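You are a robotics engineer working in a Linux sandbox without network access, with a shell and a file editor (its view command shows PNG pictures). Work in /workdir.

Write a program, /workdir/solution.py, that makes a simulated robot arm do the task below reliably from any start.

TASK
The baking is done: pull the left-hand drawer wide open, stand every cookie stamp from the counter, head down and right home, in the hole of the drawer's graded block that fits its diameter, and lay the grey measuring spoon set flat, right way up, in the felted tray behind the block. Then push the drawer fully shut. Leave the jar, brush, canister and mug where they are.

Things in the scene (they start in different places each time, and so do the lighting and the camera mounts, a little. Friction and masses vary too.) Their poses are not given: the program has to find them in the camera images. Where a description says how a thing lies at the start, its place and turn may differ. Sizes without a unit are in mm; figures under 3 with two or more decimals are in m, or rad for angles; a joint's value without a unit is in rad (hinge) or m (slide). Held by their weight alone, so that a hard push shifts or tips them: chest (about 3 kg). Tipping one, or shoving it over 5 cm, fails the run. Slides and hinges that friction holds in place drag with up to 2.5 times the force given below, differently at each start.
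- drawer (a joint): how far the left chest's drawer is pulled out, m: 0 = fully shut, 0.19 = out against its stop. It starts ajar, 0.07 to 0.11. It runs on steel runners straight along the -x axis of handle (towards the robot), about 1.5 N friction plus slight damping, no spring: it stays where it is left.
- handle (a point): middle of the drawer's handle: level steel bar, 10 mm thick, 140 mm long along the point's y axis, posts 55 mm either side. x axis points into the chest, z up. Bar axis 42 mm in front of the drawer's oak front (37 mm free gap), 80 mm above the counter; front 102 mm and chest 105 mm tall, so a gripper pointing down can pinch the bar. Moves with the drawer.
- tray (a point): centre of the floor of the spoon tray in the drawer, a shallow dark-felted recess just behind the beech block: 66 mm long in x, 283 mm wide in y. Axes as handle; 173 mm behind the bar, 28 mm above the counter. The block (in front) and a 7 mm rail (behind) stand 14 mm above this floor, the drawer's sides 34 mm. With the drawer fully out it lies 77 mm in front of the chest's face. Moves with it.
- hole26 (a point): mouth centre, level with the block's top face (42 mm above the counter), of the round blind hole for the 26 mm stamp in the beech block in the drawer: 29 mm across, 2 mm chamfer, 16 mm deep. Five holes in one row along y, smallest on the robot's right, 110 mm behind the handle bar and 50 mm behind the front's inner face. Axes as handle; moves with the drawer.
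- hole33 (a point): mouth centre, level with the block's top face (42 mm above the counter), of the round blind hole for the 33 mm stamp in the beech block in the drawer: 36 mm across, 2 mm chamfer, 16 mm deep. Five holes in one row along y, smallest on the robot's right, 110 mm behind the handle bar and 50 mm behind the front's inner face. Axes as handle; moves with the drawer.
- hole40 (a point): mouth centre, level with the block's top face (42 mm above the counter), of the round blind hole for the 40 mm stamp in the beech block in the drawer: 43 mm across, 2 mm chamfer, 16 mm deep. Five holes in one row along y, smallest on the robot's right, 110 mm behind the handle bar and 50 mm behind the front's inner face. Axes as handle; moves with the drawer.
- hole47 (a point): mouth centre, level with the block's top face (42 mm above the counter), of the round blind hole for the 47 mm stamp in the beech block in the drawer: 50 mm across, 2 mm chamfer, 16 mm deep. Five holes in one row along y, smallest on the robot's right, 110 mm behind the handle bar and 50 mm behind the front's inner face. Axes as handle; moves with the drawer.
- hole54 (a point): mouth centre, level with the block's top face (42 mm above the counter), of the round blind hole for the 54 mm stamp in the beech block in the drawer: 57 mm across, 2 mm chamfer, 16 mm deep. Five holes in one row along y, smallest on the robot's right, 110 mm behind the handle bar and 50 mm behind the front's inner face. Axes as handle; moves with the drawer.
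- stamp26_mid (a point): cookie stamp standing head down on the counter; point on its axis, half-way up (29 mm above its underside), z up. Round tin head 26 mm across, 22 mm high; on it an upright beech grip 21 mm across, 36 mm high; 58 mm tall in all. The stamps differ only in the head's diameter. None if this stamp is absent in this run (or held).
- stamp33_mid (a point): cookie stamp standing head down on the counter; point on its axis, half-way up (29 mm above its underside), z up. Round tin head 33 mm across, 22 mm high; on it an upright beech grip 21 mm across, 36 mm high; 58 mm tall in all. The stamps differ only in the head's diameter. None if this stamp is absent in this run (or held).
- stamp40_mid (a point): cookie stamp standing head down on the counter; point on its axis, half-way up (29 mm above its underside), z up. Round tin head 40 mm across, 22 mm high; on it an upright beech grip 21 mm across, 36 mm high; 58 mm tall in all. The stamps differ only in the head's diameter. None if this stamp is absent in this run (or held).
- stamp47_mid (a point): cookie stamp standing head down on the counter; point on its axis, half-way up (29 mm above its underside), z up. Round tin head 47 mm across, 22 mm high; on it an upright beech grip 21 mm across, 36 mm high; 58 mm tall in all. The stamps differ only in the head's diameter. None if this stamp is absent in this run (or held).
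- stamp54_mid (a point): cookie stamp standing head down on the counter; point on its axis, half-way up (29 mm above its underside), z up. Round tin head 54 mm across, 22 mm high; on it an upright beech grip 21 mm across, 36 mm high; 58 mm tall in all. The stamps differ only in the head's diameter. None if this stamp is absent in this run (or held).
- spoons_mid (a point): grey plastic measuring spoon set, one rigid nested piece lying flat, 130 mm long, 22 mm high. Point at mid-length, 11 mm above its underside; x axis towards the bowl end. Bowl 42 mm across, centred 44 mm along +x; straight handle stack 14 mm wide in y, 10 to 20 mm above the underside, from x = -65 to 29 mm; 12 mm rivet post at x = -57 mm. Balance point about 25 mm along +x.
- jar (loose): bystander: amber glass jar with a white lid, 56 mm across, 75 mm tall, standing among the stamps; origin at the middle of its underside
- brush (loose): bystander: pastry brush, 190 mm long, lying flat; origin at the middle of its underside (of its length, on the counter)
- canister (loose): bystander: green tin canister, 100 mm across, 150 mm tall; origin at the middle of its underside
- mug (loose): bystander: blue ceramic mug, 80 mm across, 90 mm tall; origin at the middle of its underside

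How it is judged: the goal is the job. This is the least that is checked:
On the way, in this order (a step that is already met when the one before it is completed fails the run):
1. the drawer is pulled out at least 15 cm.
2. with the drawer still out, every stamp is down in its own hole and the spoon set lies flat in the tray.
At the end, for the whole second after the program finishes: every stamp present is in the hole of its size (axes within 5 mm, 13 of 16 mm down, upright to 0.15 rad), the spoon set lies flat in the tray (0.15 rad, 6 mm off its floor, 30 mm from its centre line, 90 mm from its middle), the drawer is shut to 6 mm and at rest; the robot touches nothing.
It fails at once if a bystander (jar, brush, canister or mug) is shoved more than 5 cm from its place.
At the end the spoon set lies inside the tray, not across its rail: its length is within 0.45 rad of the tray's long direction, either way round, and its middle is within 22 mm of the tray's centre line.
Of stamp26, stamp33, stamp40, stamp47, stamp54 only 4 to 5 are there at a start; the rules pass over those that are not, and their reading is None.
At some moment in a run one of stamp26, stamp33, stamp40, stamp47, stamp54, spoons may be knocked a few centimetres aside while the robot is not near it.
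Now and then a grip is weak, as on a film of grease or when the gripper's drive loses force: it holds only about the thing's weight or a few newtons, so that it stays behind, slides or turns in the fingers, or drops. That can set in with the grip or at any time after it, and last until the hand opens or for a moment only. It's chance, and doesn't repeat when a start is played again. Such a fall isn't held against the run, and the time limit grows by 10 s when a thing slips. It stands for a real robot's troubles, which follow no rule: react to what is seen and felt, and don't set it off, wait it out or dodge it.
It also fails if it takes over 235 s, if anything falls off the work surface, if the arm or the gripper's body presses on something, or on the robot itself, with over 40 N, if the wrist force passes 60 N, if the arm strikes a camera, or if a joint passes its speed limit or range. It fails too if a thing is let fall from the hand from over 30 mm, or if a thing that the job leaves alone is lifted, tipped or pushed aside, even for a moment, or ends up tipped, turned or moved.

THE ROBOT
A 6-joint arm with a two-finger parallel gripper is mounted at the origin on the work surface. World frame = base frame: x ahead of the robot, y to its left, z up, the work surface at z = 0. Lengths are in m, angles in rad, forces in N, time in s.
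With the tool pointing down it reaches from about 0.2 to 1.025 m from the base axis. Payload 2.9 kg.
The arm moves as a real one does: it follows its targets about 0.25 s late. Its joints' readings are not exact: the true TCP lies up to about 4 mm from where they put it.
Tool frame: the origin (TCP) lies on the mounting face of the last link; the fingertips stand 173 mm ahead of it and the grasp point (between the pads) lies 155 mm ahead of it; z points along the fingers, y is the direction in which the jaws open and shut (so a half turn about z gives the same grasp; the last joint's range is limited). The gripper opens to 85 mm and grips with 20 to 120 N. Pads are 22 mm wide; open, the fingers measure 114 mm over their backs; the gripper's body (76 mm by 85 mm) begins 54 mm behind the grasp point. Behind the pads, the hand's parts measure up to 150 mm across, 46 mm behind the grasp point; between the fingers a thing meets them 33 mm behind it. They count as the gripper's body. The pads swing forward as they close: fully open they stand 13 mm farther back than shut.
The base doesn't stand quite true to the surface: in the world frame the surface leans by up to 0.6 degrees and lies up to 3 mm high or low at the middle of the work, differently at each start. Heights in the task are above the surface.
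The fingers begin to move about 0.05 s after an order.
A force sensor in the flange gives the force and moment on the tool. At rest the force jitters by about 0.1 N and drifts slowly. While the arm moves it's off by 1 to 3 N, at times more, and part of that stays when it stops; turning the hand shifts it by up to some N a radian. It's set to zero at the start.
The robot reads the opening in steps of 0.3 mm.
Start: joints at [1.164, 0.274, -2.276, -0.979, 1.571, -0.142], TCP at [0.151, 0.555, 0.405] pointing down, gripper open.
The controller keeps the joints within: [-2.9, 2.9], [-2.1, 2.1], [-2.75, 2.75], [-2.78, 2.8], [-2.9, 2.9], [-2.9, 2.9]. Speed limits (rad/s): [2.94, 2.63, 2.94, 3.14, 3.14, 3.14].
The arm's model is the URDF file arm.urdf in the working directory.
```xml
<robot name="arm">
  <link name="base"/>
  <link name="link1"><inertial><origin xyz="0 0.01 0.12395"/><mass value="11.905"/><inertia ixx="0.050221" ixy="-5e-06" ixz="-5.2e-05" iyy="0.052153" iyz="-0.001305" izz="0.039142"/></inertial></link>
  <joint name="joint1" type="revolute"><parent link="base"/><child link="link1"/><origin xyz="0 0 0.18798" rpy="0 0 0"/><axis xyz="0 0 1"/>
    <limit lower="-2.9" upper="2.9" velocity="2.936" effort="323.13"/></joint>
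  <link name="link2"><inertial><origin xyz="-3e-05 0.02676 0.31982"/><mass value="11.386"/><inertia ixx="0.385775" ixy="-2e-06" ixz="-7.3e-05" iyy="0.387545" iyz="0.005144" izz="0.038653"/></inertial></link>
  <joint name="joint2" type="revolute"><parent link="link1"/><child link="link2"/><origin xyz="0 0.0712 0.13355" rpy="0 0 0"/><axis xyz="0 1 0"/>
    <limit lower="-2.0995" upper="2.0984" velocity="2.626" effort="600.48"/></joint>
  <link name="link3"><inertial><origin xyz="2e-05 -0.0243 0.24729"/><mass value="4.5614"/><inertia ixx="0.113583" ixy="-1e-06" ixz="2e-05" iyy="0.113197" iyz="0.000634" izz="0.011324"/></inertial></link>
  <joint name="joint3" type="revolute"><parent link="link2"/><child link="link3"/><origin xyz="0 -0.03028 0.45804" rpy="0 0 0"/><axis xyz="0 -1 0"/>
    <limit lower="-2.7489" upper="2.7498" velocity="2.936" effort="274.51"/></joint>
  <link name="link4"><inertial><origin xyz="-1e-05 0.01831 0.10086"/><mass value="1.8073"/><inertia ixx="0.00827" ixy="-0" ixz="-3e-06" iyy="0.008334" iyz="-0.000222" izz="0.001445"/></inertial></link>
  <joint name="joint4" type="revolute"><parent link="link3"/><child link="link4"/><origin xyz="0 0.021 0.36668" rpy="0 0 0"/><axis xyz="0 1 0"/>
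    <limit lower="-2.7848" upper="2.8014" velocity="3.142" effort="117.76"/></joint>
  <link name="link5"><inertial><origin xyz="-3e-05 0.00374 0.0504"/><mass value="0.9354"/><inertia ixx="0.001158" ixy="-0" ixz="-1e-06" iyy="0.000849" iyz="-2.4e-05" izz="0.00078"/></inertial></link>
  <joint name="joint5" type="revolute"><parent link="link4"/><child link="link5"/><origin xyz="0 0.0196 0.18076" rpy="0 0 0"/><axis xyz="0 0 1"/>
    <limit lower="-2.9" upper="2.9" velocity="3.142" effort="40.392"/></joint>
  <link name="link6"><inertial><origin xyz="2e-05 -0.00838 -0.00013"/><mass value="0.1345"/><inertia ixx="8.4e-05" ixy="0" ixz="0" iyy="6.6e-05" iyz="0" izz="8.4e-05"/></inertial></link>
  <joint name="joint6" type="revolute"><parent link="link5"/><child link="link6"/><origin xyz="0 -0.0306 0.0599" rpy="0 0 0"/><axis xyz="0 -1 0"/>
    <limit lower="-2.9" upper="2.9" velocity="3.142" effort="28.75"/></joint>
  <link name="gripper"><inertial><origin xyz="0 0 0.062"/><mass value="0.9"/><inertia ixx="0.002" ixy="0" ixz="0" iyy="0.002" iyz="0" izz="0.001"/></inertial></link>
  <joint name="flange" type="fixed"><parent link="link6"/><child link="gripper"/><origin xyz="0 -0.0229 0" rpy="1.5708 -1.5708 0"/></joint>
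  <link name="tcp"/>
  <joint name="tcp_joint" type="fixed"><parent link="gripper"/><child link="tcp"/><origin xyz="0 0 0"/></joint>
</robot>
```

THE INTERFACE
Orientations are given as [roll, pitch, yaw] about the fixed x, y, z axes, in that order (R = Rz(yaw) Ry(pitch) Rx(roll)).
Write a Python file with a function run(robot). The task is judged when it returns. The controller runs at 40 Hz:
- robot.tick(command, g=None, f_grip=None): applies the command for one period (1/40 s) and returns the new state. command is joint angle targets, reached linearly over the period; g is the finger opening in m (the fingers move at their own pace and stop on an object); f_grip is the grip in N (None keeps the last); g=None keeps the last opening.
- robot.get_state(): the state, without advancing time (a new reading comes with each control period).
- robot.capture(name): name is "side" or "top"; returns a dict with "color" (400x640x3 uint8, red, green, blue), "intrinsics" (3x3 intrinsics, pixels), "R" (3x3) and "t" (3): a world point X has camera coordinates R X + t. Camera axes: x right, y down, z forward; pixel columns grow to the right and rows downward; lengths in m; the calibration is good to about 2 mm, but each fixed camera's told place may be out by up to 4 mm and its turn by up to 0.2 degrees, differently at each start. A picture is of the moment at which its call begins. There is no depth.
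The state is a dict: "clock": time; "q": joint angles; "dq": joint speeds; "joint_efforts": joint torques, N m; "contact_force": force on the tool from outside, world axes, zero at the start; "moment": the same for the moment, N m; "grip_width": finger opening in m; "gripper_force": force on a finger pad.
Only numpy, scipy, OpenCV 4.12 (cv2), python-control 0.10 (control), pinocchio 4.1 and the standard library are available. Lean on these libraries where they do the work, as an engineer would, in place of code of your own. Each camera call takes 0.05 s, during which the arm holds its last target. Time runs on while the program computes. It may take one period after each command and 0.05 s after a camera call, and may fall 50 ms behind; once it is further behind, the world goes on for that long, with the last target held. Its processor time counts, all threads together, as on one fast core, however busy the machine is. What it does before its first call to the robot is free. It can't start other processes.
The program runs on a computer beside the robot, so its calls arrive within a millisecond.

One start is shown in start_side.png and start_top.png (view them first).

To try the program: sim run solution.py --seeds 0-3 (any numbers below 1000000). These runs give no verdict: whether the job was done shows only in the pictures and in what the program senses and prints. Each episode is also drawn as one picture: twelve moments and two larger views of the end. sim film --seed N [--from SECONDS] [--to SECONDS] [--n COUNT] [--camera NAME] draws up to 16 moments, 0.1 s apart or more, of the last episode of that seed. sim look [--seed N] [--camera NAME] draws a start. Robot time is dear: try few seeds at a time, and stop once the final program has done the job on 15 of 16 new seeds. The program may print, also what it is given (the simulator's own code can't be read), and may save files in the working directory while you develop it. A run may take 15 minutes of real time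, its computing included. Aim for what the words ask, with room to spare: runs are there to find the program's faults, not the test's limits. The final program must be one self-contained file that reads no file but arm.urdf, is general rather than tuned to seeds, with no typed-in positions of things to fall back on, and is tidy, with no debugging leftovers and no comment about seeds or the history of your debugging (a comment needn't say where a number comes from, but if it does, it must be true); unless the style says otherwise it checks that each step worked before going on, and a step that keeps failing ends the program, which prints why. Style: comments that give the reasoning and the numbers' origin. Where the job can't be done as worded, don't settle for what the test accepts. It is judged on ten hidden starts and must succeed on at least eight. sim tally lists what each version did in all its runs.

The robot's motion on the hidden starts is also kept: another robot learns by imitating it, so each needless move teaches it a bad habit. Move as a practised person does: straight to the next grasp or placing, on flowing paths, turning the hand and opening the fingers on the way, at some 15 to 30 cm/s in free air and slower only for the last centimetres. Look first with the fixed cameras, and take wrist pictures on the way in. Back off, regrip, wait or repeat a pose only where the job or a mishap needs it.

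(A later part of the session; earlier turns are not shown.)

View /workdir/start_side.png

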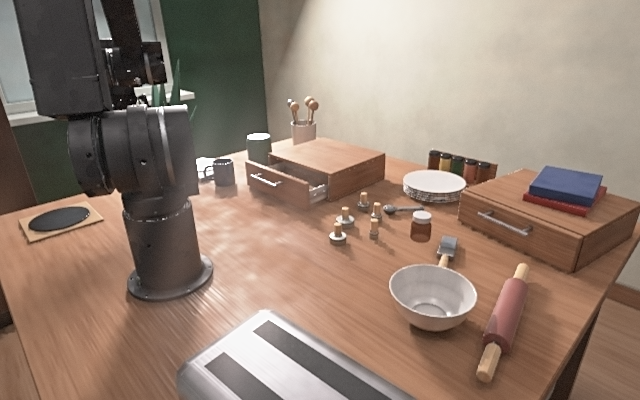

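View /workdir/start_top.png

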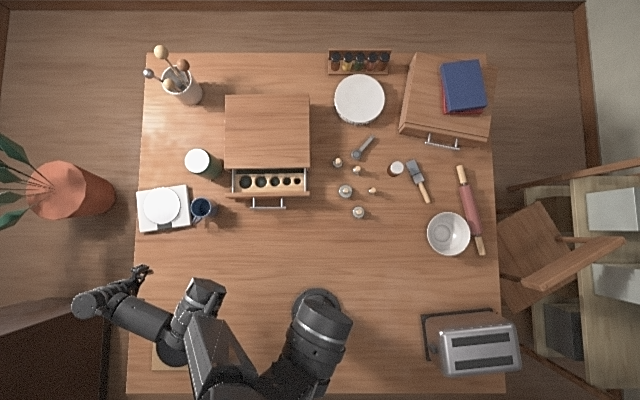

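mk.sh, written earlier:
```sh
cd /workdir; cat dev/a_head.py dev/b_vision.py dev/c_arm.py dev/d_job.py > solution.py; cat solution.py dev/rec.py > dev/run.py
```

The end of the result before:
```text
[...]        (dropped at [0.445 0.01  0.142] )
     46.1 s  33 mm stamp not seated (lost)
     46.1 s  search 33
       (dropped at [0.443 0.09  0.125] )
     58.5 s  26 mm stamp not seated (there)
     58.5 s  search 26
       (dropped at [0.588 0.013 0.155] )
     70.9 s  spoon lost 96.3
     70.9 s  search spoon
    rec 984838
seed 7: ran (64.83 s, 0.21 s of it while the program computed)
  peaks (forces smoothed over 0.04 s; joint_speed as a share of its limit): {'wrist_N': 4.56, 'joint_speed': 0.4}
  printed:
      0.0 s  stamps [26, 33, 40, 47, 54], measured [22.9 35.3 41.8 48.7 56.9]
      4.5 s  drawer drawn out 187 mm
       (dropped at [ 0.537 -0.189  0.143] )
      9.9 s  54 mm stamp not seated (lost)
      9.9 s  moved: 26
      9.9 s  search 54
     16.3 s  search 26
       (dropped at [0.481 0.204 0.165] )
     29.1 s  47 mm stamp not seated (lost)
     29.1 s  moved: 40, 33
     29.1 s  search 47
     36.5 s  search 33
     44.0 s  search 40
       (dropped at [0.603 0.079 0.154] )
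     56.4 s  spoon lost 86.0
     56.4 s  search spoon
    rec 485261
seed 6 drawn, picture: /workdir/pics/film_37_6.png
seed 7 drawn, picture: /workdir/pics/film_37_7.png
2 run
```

```bash
cd /workdir && wc -l dev/*.py && cat dev/a_head.py dev/b_vision.py
```

```bash
cd /workdir && cat dev/c_arm.py
```

```bash
cd /workdir && cat dev/d_job.py dev/rec.py dev/drop.py dev/last.py dev/mk.sh; sim tally
```

```text
    55 dev/a_head.py
    54 dev/arm0.py
   413 dev/b_vision.py
   321 dev/c_arm.py
    15 dev/caps.py
    14 dev/common.py
   588 dev/d_job.py
    12 dev/dr.py
    12 dev/dr2.py
    14 dev/drop.py
   255 dev/exp.py
     8 dev/grab.py
    27 dev/id.py
    18 dev/id2.py
    18 dev/id3.py
     9 dev/last.py
    32 dev/off.py
    16 dev/p.py
    14 dev/p2.py
    21 dev/p3.py
    22 dev/p4.py
    12 dev/pl.py
    18 dev/psf.py
    12 dev/pz.py
    23 dev/rec.py
    16 dev/rep.py
  1400 dev/run.py
  1415 dev/run2.py
    10 dev/st.py
    17 dev/t1.py
    14 dev/t2.py
    20 dev/t3.py
    12 dev/t4.py
     6 dev/t5.py
    18 dev/t6.py
    21 dev/trial.py
    32 dev/v.py
   201 dev/vis.py
  5185 total
"""Open the drawer, put away the cookie stamps and the spoon set, shut the drawer.

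Things are found by fitting their known shapes to the overhead picture.  The same
camera watches the round cap on the wrist, which ties its frame to the arm's to about
a millimetre; the wrist force sensor takes up what is left at the mouth of each hole.

Points in the plane are complex numbers x + iy (m), so a turn is a product.
"""
from collections import Counter, deque, namedtuple
from itertools import combinations

import cv2
import numpy as np
import pinocchio as pin
from scipy.ndimage import gaussian_filter1d, uniform_filter1d
from scipy.spatial.transform import Rotation

cv2.setNumThreads(1)

# Sizes from the task; heights are above the counter.
SIZES = (26, 33, 40, 47, 54)
HEAD_TOP, STAMP_TOP, GRIP_RADIUS = 0.022, 0.058, 0.0105
BLOCK_TOP, HOLE_FLOOR, TRAY_FLOOR, SIDE_TOP = 0.042, 0.026, 0.028, 0.062
BAR_Z, FRONT_TOP, CHEST_TOP, JAR_TOP = 0.080, 0.102, 0.105, 0.075
STROKE = 0.19
# The drawer's frame: origin mid-way along the row of holes, x into the chest.
BAR_X, FRONT_OUTER_X, FRONT_INNER_X, TRAY_X = -0.110, -0.068, -0.050, 0.063
# Measured in the overhead pictures: 10 mm of wood between holes, the row centred on
# the handle, the front 330 mm wide.
HOLE_Y = dict(zip(SIZES, (-0.113, -0.0705, -0.021, 0.0355, 0.099)))
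FRONT_HALF = 0.165


class Failure(Exception):
    """A step kept failing; the message says which."""


def turn(angle):
    return np.exp(1j * angle)


def wrap(angle, period=2 * np.pi):
    return (angle + period / 2) % period - period / 2


class Frame(namedtuple("Frame", "at yaw")):
    """A place and a heading in the plane."""

    def world(self, local):
        return self.at + local * turn(self.yaw)

    def local(self, world):
        return (world - self.at) * turn(-self.yaw)


# ---------------------------------------------------------------------------- vision

def blur(image, sigma):
    return cv2.GaussianBlur(image, (0, 0), sigma)


# The camera sharpens brightness and smears colour; the widths (pixels) were fitted
# to the edge of the jar's lid.
def luma_response(image):
    image = blur(image, 0.45)
    return 1.75 * image - 0.75 * blur(image, 1.5)


def colour_response(image):
    return blur(image, 1.7)


class View:
    """Overhead pictures of one moment, averaged.

    `grey` is 0 on the wood, lit or shaded, and near 1 on colourless things.
    """

    def __init__(self, shots):
        self.K, self.R, self.t = (np.array(shots[0][k]) for k in ("intrinsics", "R", "t"))
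        self.eye = -self.R.T @ self.t
        rgb = sum(shot["color"].astype(np.float32) for shot in shots) / len(shots)
        self.luma = cv2.cvtColor(rgb, cv2.COLOR_RGB2GRAY)
        self.plain = self.luma
        for _ in range(2):  # undo the sharpening
            self.plain = (self.luma + 0.75 * blur(self.plain, 1.5)) / 1.75
        self.soft = colour_response(self.plain) + 1
        warmth = (rgb[..., 0] - rgb[..., 2]) / self.soft
        coarse = cv2.resize(warmth, None, fx=0.25, fy=0.25, interpolation=cv2.INTER_AREA)
        wood = cv2.medianBlur(np.clip(coarse * 200, 20, 255).astype(np.uint8), 13)
        wood = cv2.resize(blur(wood.astype(np.float32), 1) / 200, warmth.shape[::-1])
        self.grey = 1 - warmth / wood
        self.hidden = np.zeros(warmth.shape, np.uint8)

    def pixel(self, at, z):
        world = np.stack(np.broadcast_arrays(np.real(at), np.imag(at), z), -1)
        p = (world @ self.R.T + self.t) @ self.K.T
        return p[..., :2] / p[..., 2:]

    def slope(self, u, v):
        """How far the ray of a pixel moves in the plane per metre of height."""
        x, y = (u - self.K[0, 2]) / self.K[0, 0], (v - self.K[1, 2]) / self.K[1, 1]
        d = [x * self.R[0, i] + y * self.R[1, i] + self.R[2, i] for i in range(3)]
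        return (d[0] + 1j * d[1]) / d[2]

    def point(self, u, v, z):
        return complex(*self.eye[:2]) + self.slope(u, v) * (z - self.eye[2])

    def scale(self, z):
        """Metres per pixel at height z."""
        return (self.eye[2] - z) / self.K[0, 0]

    def sample(self, image, at, z):
        uv = self.pixel(np.atleast_2d(at), z).astype(np.float32)
        return cv2.remap(image, uv, None, cv2.INTER_LINEAR).reshape(np.shape(at))

    def hide(self, balls):
        for x, y, z, radius in balls:
            u, v = self.pixel(complex(x, y), z)
            cv2.circle(self.hidden, (int(u), int(v)), int(radius / self.scale(z)), 1, -1)

    def sees(self, at, radius, z=0.03):
        ring = at + radius * turn(np.arange(12) * np.pi / 6)
        return not self.sample(self.hidden, ring, z).any()


class Patch:
    """A window of a view, on which solids are drawn as each pixel's covered share."""

    def __init__(self, view, at, z, half):
        u, v = np.round(view.pixel(at, z)).astype(int)
        du, dv = np.broadcast_to(half, 2)
        box = np.s_[v - dv:v + dv + 1, u - du:u + du + 1]
        self.slope = view.slope(*np.mgrid[box][::-1])
        self.foot = complex(*view.eye[:2]) - self.slope * view.eye[2]
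        self.scale = view.scale(z)
        self.luma, self.plain = view.luma[box], view.plain[box]
        self.paleness = view.grey[box] * view.soft[box]
        self.open = 1.0 - view.hidden[box]

    def at(self, z):
        return self.foot + self.slope * z

    def cover(self, outside):
        return np.clip(0.5 - outside / self.scale, 0, 1)

    def disc(self, centre, z, radius):
        return self.cover(abs(self.at(z) - centre) - radius)

    def post(self, centre, low, high, radius):
        nearest = np.clip(((centre - self.foot) / self.slope).real, low, high)
        return self.disc(centre, nearest, radius)

    def slab(self, frame, z, x0, x1, y0, y1):
        p = frame.local(self.at(z))
        return ((self.cover(p.real - x1) - self.cover(p.real - x0))
                * (self.cover(p.imag - y1) - self.cover(p.imag - y0)))

    def window(self, centre, z, radius):
        """Weights that fade out over the 6 mm inside a circle."""
        return np.clip((radius - abs(self.at(z) - centre)) / 0.006, 0, 1)

    def luma_misfit(self, parts, weight):
        """Misfit in brightness (noise units) when each part takes its best shade."""
        return best_mix(luma_response(parts), self.luma, weight * self.open / 13, 0, 1e-3)

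    def grey_misfit(self, parts, weight, usual, firmness):
        """Misfit in colour when each part's greyness stays near that of its material.

        The brightness is taken from the picture, so glints and shadows do no harm.
        """
        basis = colour_response(parts * self.plain[..., None])
        return best_mix(basis, self.paleness, weight * self.open / 2.5, usual, firmness)


def layers(*shapes):
    """Visible share of each shape, given front to back, and last of the background."""
    left, parts = 1.0, []
    for shape in shapes:
        parts.append(shape * left)
        left = left * (1 - shape)
    return np.dstack(parts + [left])


def best_mix(basis, image, weight, usual, firmness):
    """Ridge regression of an image on basis images: (residuals, coefficients)."""
    n = basis.shape[-1]
    A, y = (basis * weight[..., None]).reshape(-1, n), (image * weight).ravel()
    firmness = np.ones(n) * firmness
    mix = np.linalg.solve(A.T @ A + np.diag(firmness ** 2), A.T @ y + firmness ** 2 * usual)
    return np.concatenate([A @ mix - y, firmness * (mix - usual)]), mix


def refine(misfit, start, rounds=8):
    """Robust Gauss-Newton on parameters scaled to about 1 mm: (parameters, cost).

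    Wide difference steps and a fixed budget of rounds suit pixel data in a 40 Hz loop.
    """
    def cost(r):
        return 4 * np.log1p(r * r / 4).sum()

    p = np.array(start, float)
    r = misfit(p)
    for _ in range(rounds):
        J = np.column_stack([(misfit(p + d) - r) / 0.25 for d in 0.25 * np.eye(len(p))])
        weighted = J.T / (1 + r * r / 4)
        step = -1.3 * np.linalg.solve(weighted @ J + 1e-3 * np.eye(len(p)), weighted @ r)
        step *= 3 / max(3, abs(step).max())
        for step in (step, 0.4 * step):
            trial = misfit(p + step)
            if cost(trial) < cost(r):
                break
        else:
            break
        p, r = p + step, trial
        if abs(step).max() < 0.08:
            break
    return p, cost(r)


def mm(p):
    return 1e-3 * complex(p[0], p[1])


def grid(x0, x1, y0, y1, step):
    return np.arange(x0, x1, step)[:, None] + 1j * np.arange(y0, y1, step)


def fit_drawer(view, guess):
    """The ajar drawer's frame, from its holes and its handle."""
    holes = []
    for size in SIZES:
        at, radius = guess.world(1j * HOLE_Y[size]), (size + 3) / 2e3
        patch = Patch(view, at, BLOCK_TOP, size // 8 + 6)
        holes.append((size, radius, patch, patch.window(at, BLOCK_TOP, radius + 0.0095)))
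    bar = Patch(view, guess.world(BAR_X), BAR_Z, (23, 11))
    near_bar = bar.slab(guess, BAR_Z, BAR_X - 0.016, BAR_X + 0.026, -0.082, 0.082)

    def moved(p):
        return Frame(guess.at + mm(p), guess.yaw + 0.01 * p[2])

    def misfit(p):
        frame, out = moved(p), []
        for size, radius, patch, weight in holes:
            at = frame.world(1j * HOLE_Y[size])
            bore = patch.disc(at, BLOCK_TOP - 0.002, radius)
            floor = np.minimum(bore, patch.disc(at, HOLE_FLOOR, radius))
            out.append(patch.luma_misfit(layers(floor, bore), weight)[0])
        posts = sum(bar.slab(frame, BAR_Z, BAR_X, FRONT_OUTER_X, y - 0.004, y + 0.004)
                    for y in (-0.055, 0.055))
        steel = layers(bar.slab(frame, BAR_Z, BAR_X - 0.005, BAR_X + 0.005, -0.07, 0.07), posts)
        out.append(0.5 * bar.luma_misfit(steel, near_bar)[0])  # glints shift the bar's image
        out.append(0.25 * bar.grey_misfit(steel, near_bar, 0, 1)[0])
        return np.concatenate(out)

    return moved(refine(misfit, [0, 0, 0], 6)[0])


def find_drawer(view):
    """Search the left half of the counter for the graded row of dark holes."""
    area, shape = grid(0.3, 0.85, -0.1, 0.5, 0.004), grid(-0.048, 0.05, -0.136, 0.138, 0.004)
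    flat = view.sample(view.luma, area, BLOCK_TOP)
    matches = []
    for yaw in np.linspace(-0.24, 0.24, 9):
        outside = [abs(shape * turn(-yaw) - 1j * HOLE_Y[s]) - (s + 3) / 2e3 for s in SIZES]
        template = sum(np.clip(d / 0.004, -1, 1) * (d < 0.008) for d in outside)
        score = cv2.matchTemplate(flat, template.astype(np.float32), cv2.TM_CCOEFF_NORMED)
        best = np.unravel_index(score.argmax(), score.shape)
        matches.append((score[best], Frame(area[best] - shape[0, 0], yaw)))
    score, frame = max(matches, key=lambda match: match[0])
    if score < 0.3:
        raise Failure("the drawer's holes are not to be seen")
    return fit_drawer(view, frame)


def find_opening(view, drawer):
    """How far the ajar drawer is out, from where the chest's top starts to hide it.

    Shut, the front's inner face meets the chest's face, so the opening is their gap.
    """
    strip = grid(0.011, 0.08, -0.13, 0.131, 0.001)[:, ::8]
    profile = np.median(view.sample(view.luma, drawer.world(strip), CHEST_TOP), 1)
    return strip[np.argmax(profile[6:] - profile[:-6]) + 3, 0].real - FRONT_INNER_X


def track_drawer(view, guess):
    """The open drawer's frame from its straight edges; None if too few are in sight.

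    These are the white tops of its sides and the block's edge against the felt, which
    shadows disturb less than they do the holes; their places are as pictured.
    """
    across, along = np.arange(-0.014, 0.0141, 0.00025), np.linspace(-0.01, 0.01, 6)[:, None]
    sides = [(complex(x, y), 1j) for x in np.arange(-0.025, 0.1, 0.022) for y in (-0.145, 0.145)]
    edge = [(complex(0.0315, y), 1) for y in np.arange(-0.125, 0.08, 0.022)]
    rows, offsets = [], []
    for at, normal in sides + edge:
        z = SIDE_TOP if normal == 1j else BLOCK_TOP
        points = guess.world(at + normal * (across + 1j * along))
        if view.sample(view.hidden, points, z).any():
            continue
        profile = view.sample(view.luma, points, z).mean(0)
        if normal == 1j:
            ridge = 2 * profile - np.roll(profile, 20) - np.roll(profile, -20)
        else:
            ridge = 2 * (np.roll(profile, 12) - np.roll(profile, -12))
        ridge = gaussian_filter1d(ridge, 6)[20:-20]
        if ridge.max() > 35 and 0 < ridge.argmax() < len(ridge) - 1:
            rows.append([normal.real, normal.imag, (1j * at / normal).real])
            offsets.append(across[20 + ridge.argmax()])
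    A, b = np.reshape(rows, (-1, 3)), np.array(offsets)
    step, prior = np.zeros(3), np.diag([0.1, 0.3, 0.05]) ** 2
    for tolerance in (0.006, 0.003, 0.0015, 0.001):
        trust = 1 / (1 + ((A @ step - b) / tolerance) ** 2) ** 2
        step = np.linalg.solve((A.T * trust) @ A + prior, A.T @ (trust * b))
    if min(trust @ A[:, :2]) < 2:
        return None
    return Frame(guess.world(complex(*step[:2])), guess.yaw + step[2])


def on_counter(at):
    """The part of the counter within which loose things are looked for."""
    return (0.2 < at.real) & (at.real < 0.82) & (-0.55 < at.imag) & (at.imag < 0.45)


def find_jar(view):
    """The jar's white lid is the brightest evenly colourless disc of its size."""
    pale = view.grey * view.soft
    spot = blur(pale, 3) - blur(pale, 8)
    solid = cv2.erode(view.grey, cv2.getStructuringElement(cv2.MORPH_ELLIPSE, (7, 7))) > 0.6
    v, u = np.nonzero((spot == cv2.dilate(spot, np.ones((9, 9)))) & solid & (spot > 15))
    found = []
    for at in filter(on_counter, view.point(u, v, JAR_TOP)):
        if np.median(view.sample(view.grey, at + 0.042 * turn(np.arange(12) / 2), JAR_TOP)) > 0.3:
            continue
        patch = Patch(view, at, JAR_TOP, 11)
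        weight = patch.window(at, JAR_TOP, 0.038)

        def misfit(p):
            parts = layers(patch.disc(at + mm(p), JAR_TOP, 0.0265),
                           patch.post(at + mm(p), 0, JAR_TOP, 0.028))
            return patch.luma_misfit(parts, weight)

        p, cost = refine(lambda p: misfit(p)[0], [0, 0])
        lid, _, around = misfit(p)[1]
        found.append(((lid - around) / np.sqrt(cost + 50), at + mm(p)))
    if not found:
        raise Failure("the jar is not to be seen, so it cannot be avoided")
    return max(found, key=lambda f: f[0])[1]


def spoon_outline(p):
    """Distance outside the spoon set, seen from above, of points in its own frame."""
    handle = np.maximum(abs(p.imag) - 0.007, abs(p.real + 0.018) - 0.047)
    return np.minimum(abs(p - 0.044) - 0.021, handle)


def fit_spoon(view, guess):
    """The spoon set's frame on the counter, or None if it is not near the guess."""
    patch = Patch(view, guess.at, 0.018, 22)
    weight = np.clip((0.02 - spoon_outline(guess.local(patch.at(0.018)))) / 0.005, 0, 1)

    def moved(p):
        return Frame(guess.at + mm(p), guess.yaw + 0.02 * p[2])

    def misfit(p):
        shape = patch.cover(spoon_outline(moved(p).local(patch.at(0.018))))
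        return patch.grey_misfit(layers(shape), weight, np.array([0.95, 0]), 30)[0]

    frame = moved(refine(misfit, [0, 0, 0])[0])
    spine = view.sample(view.grey, frame.world(np.linspace(-0.055, 0.055, 12)), 0.018)
    return frame if spine.min() > 0.35 and spine[-2] > 0.65 else None


def find_spoon(view):
    """Search the counter for the spoon set's grey outline with bare wood around it."""
    area, shape = grid(0.22, 0.88, -0.55, 0.2, 0.007), grid(-0.084, 0.085, -0.084, 0.085, 0.007)
    flat = np.clip(view.sample(view.grey, area, 0.018), 0, 0.9)
    matches = []
    for yaw in np.arange(28) * np.pi / 14:
        outside = spoon_outline(shape * turn(-yaw))
        model = np.clip(0.45 - outside / 0.02, 0, 0.9).astype(np.float32)
        mask = (outside < 0.018).astype(np.float32)
        error = (cv2.filter2D(flat * flat, -1, mask) - 2 * cv2.filter2D(flat, -1, mask * model)
                 + (mask * model ** 2).sum())
        best = np.unravel_index(error.argmin(), error.shape)
        matches.append((error[best], Frame(area[best], yaw)))
    return fit_spoon(view, min(matches, key=lambda match: match[0])[1])


def find_blobs(view, ignore):
    """Stamp-sized pale spots on the wood, as (place, rough diameter in mm).

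    `ignore` lists the discs (centre, height, radius) that other things take up.
    """
    # In shade the smallest stamp shows little grey, but its grip's end is still bright.
    luma = blur(view.plain, 1) + 1
    grey = view.grey + 0.6 * (luma / cv2.morphologyEx(luma, cv2.MORPH_OPEN, np.ones((9, 9))) - 1)
    for at, z, radius in ignore:
        centre = tuple(int(16 * x) for x in view.pixel(at, z))
        cv2.circle(grey, centre, int(16 * (radius + 0.008) / view.scale(z)), 0, -1, shift=4)
    smooth = blur(grey, 1.6)
    v, u = np.nonzero((smooth == cv2.dilate(smooth, np.ones((7, 7)))) & (smooth > 0.15))
    keep = on_counter(view.point(u, v, 0.03)) & (view.hidden[v, u] == 0)
    blobs = []
    for u, v in zip(u[keep], v[keep]):
        bright = grey[v - 18:v + 19, u - 18:u + 19] > 0.6 * smooth[v, u]
        _, labels, stats, centres = cv2.connectedComponentsWithStats(
            bright.astype(np.uint8), connectivity=4)
        k = labels[18, 18]
        at = view.point(*(centres[k] + [u - 18, v - 18]), 0.03)
        if k and stats[k, 2:4].max() <= 17 and all(abs(at - b) > 0.015 for b, _ in blobs):
            blobs.append((at, 2e3 * np.sqrt(stats[k, 4] / np.pi) * view.scale(0.03)))
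    return blobs


StampFit = namedtuple("StampFit", "at diameter cost shade grey")
# Greyness, measured in the pictures, of the grip's end and side, the head's top and
# side (which mirrors the counter) and the counter; and how firmly each is held to it.
STAMP_GREY = np.array([0.32, 0.35, 0.92, 0.12, 0.0])
STAMP_FIRMNESS = np.array([100, 100, 200, 100, 30])


def fit_stamp(view, guess, diameter, ignore, measure=False):
    """Fit an upright stamp on the counter; its diameter too if `measure` is set."""
    patch = Patch(view, guess, 0.03, 12)
    weight = patch.window(guess, 0.03, 0.040)
    for at, z, radius in ignore:
        weight = weight * (1 - patch.window(at, z, radius + 0.013))

    def misfit(p):
        at, radius = guess + mm(p), (p[2] if measure else diameter) / 2e3
        parts = layers(patch.disc(at, STAMP_TOP - 0.001, GRIP_RADIUS - 0.0007),
                       patch.post(at, HEAD_TOP, STAMP_TOP - 0.002, GRIP_RADIUS),
                       patch.disc(at, HEAD_TOP - 0.001, radius),
                       patch.post(at, 0, HEAD_TOP - 0.001, radius))
        luma, shade = patch.luma_misfit(parts, weight)
        colour, grey = patch.grey_misfit(parts, weight, STAMP_GREY, STAMP_FIRMNESS)
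        return np.concatenate([luma, colour]), shade, grey

    p, cost = refine(lambda p: misfit(p)[0], [0, 0, diameter][:2 + measure], 10 if measure else 6)
    return StampFit(guess + mm(p), p[2] if measure else diameter, cost, *misfit(p)[1:])


CAP_RADIUS, CAP_HEIGHT = 0.030, 0.115  # the wrist's round end, above the TCP, as pictured


def find_cap(view, guess, z):
    """Centre of the wrist's cap from the edges along 48 spokes, or None if unclear."""
    spokes = turn(np.arange(48) * np.pi / 24)
    A = np.column_stack([spokes.real, spokes.imag, np.ones(48)])
    at = guess
    for span in (0.013, 0.006, 0.004):
        radii = CAP_RADIUS + np.arange(-span, span, 0.0005)
        rays = view.sample(view.luma, at + spokes[:, None] * radii, z)
        shade = np.median(view.sample(view.luma, at + 0.012 * spokes, z))
        unlike = np.minimum(abs(rays - shade), 0.6 * abs(rays - shade).max(1, keepdims=True))
        edge = radii[np.argmax(unlike >= np.maximum(10, 0.8 * unlike.max(1, keepdims=True)), 1)]
        weight = 1.0 * (unlike.max(1) > 10)
        circle = np.array([0, 0, CAP_RADIUS])
        for tolerance in (span, span / 2, 0.0015, 0.001):
            trust = weight / (1 + ((A @ circle - edge) / tolerance) ** 2) ** 2
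            circle = np.linalg.solve((A.T * trust) @ A + 1e-6 * np.eye(3), A.T @ (trust * edge))
        at += complex(*circle[:2])
    on_circle = weight @ (abs(A @ circle - edge) < 0.0015)
    find_cap.info = (on_circle, circle[2])
    return at if on_circle >= 26 and abs(circle[2] - CAP_RADIUS) < 0.002 else None
```

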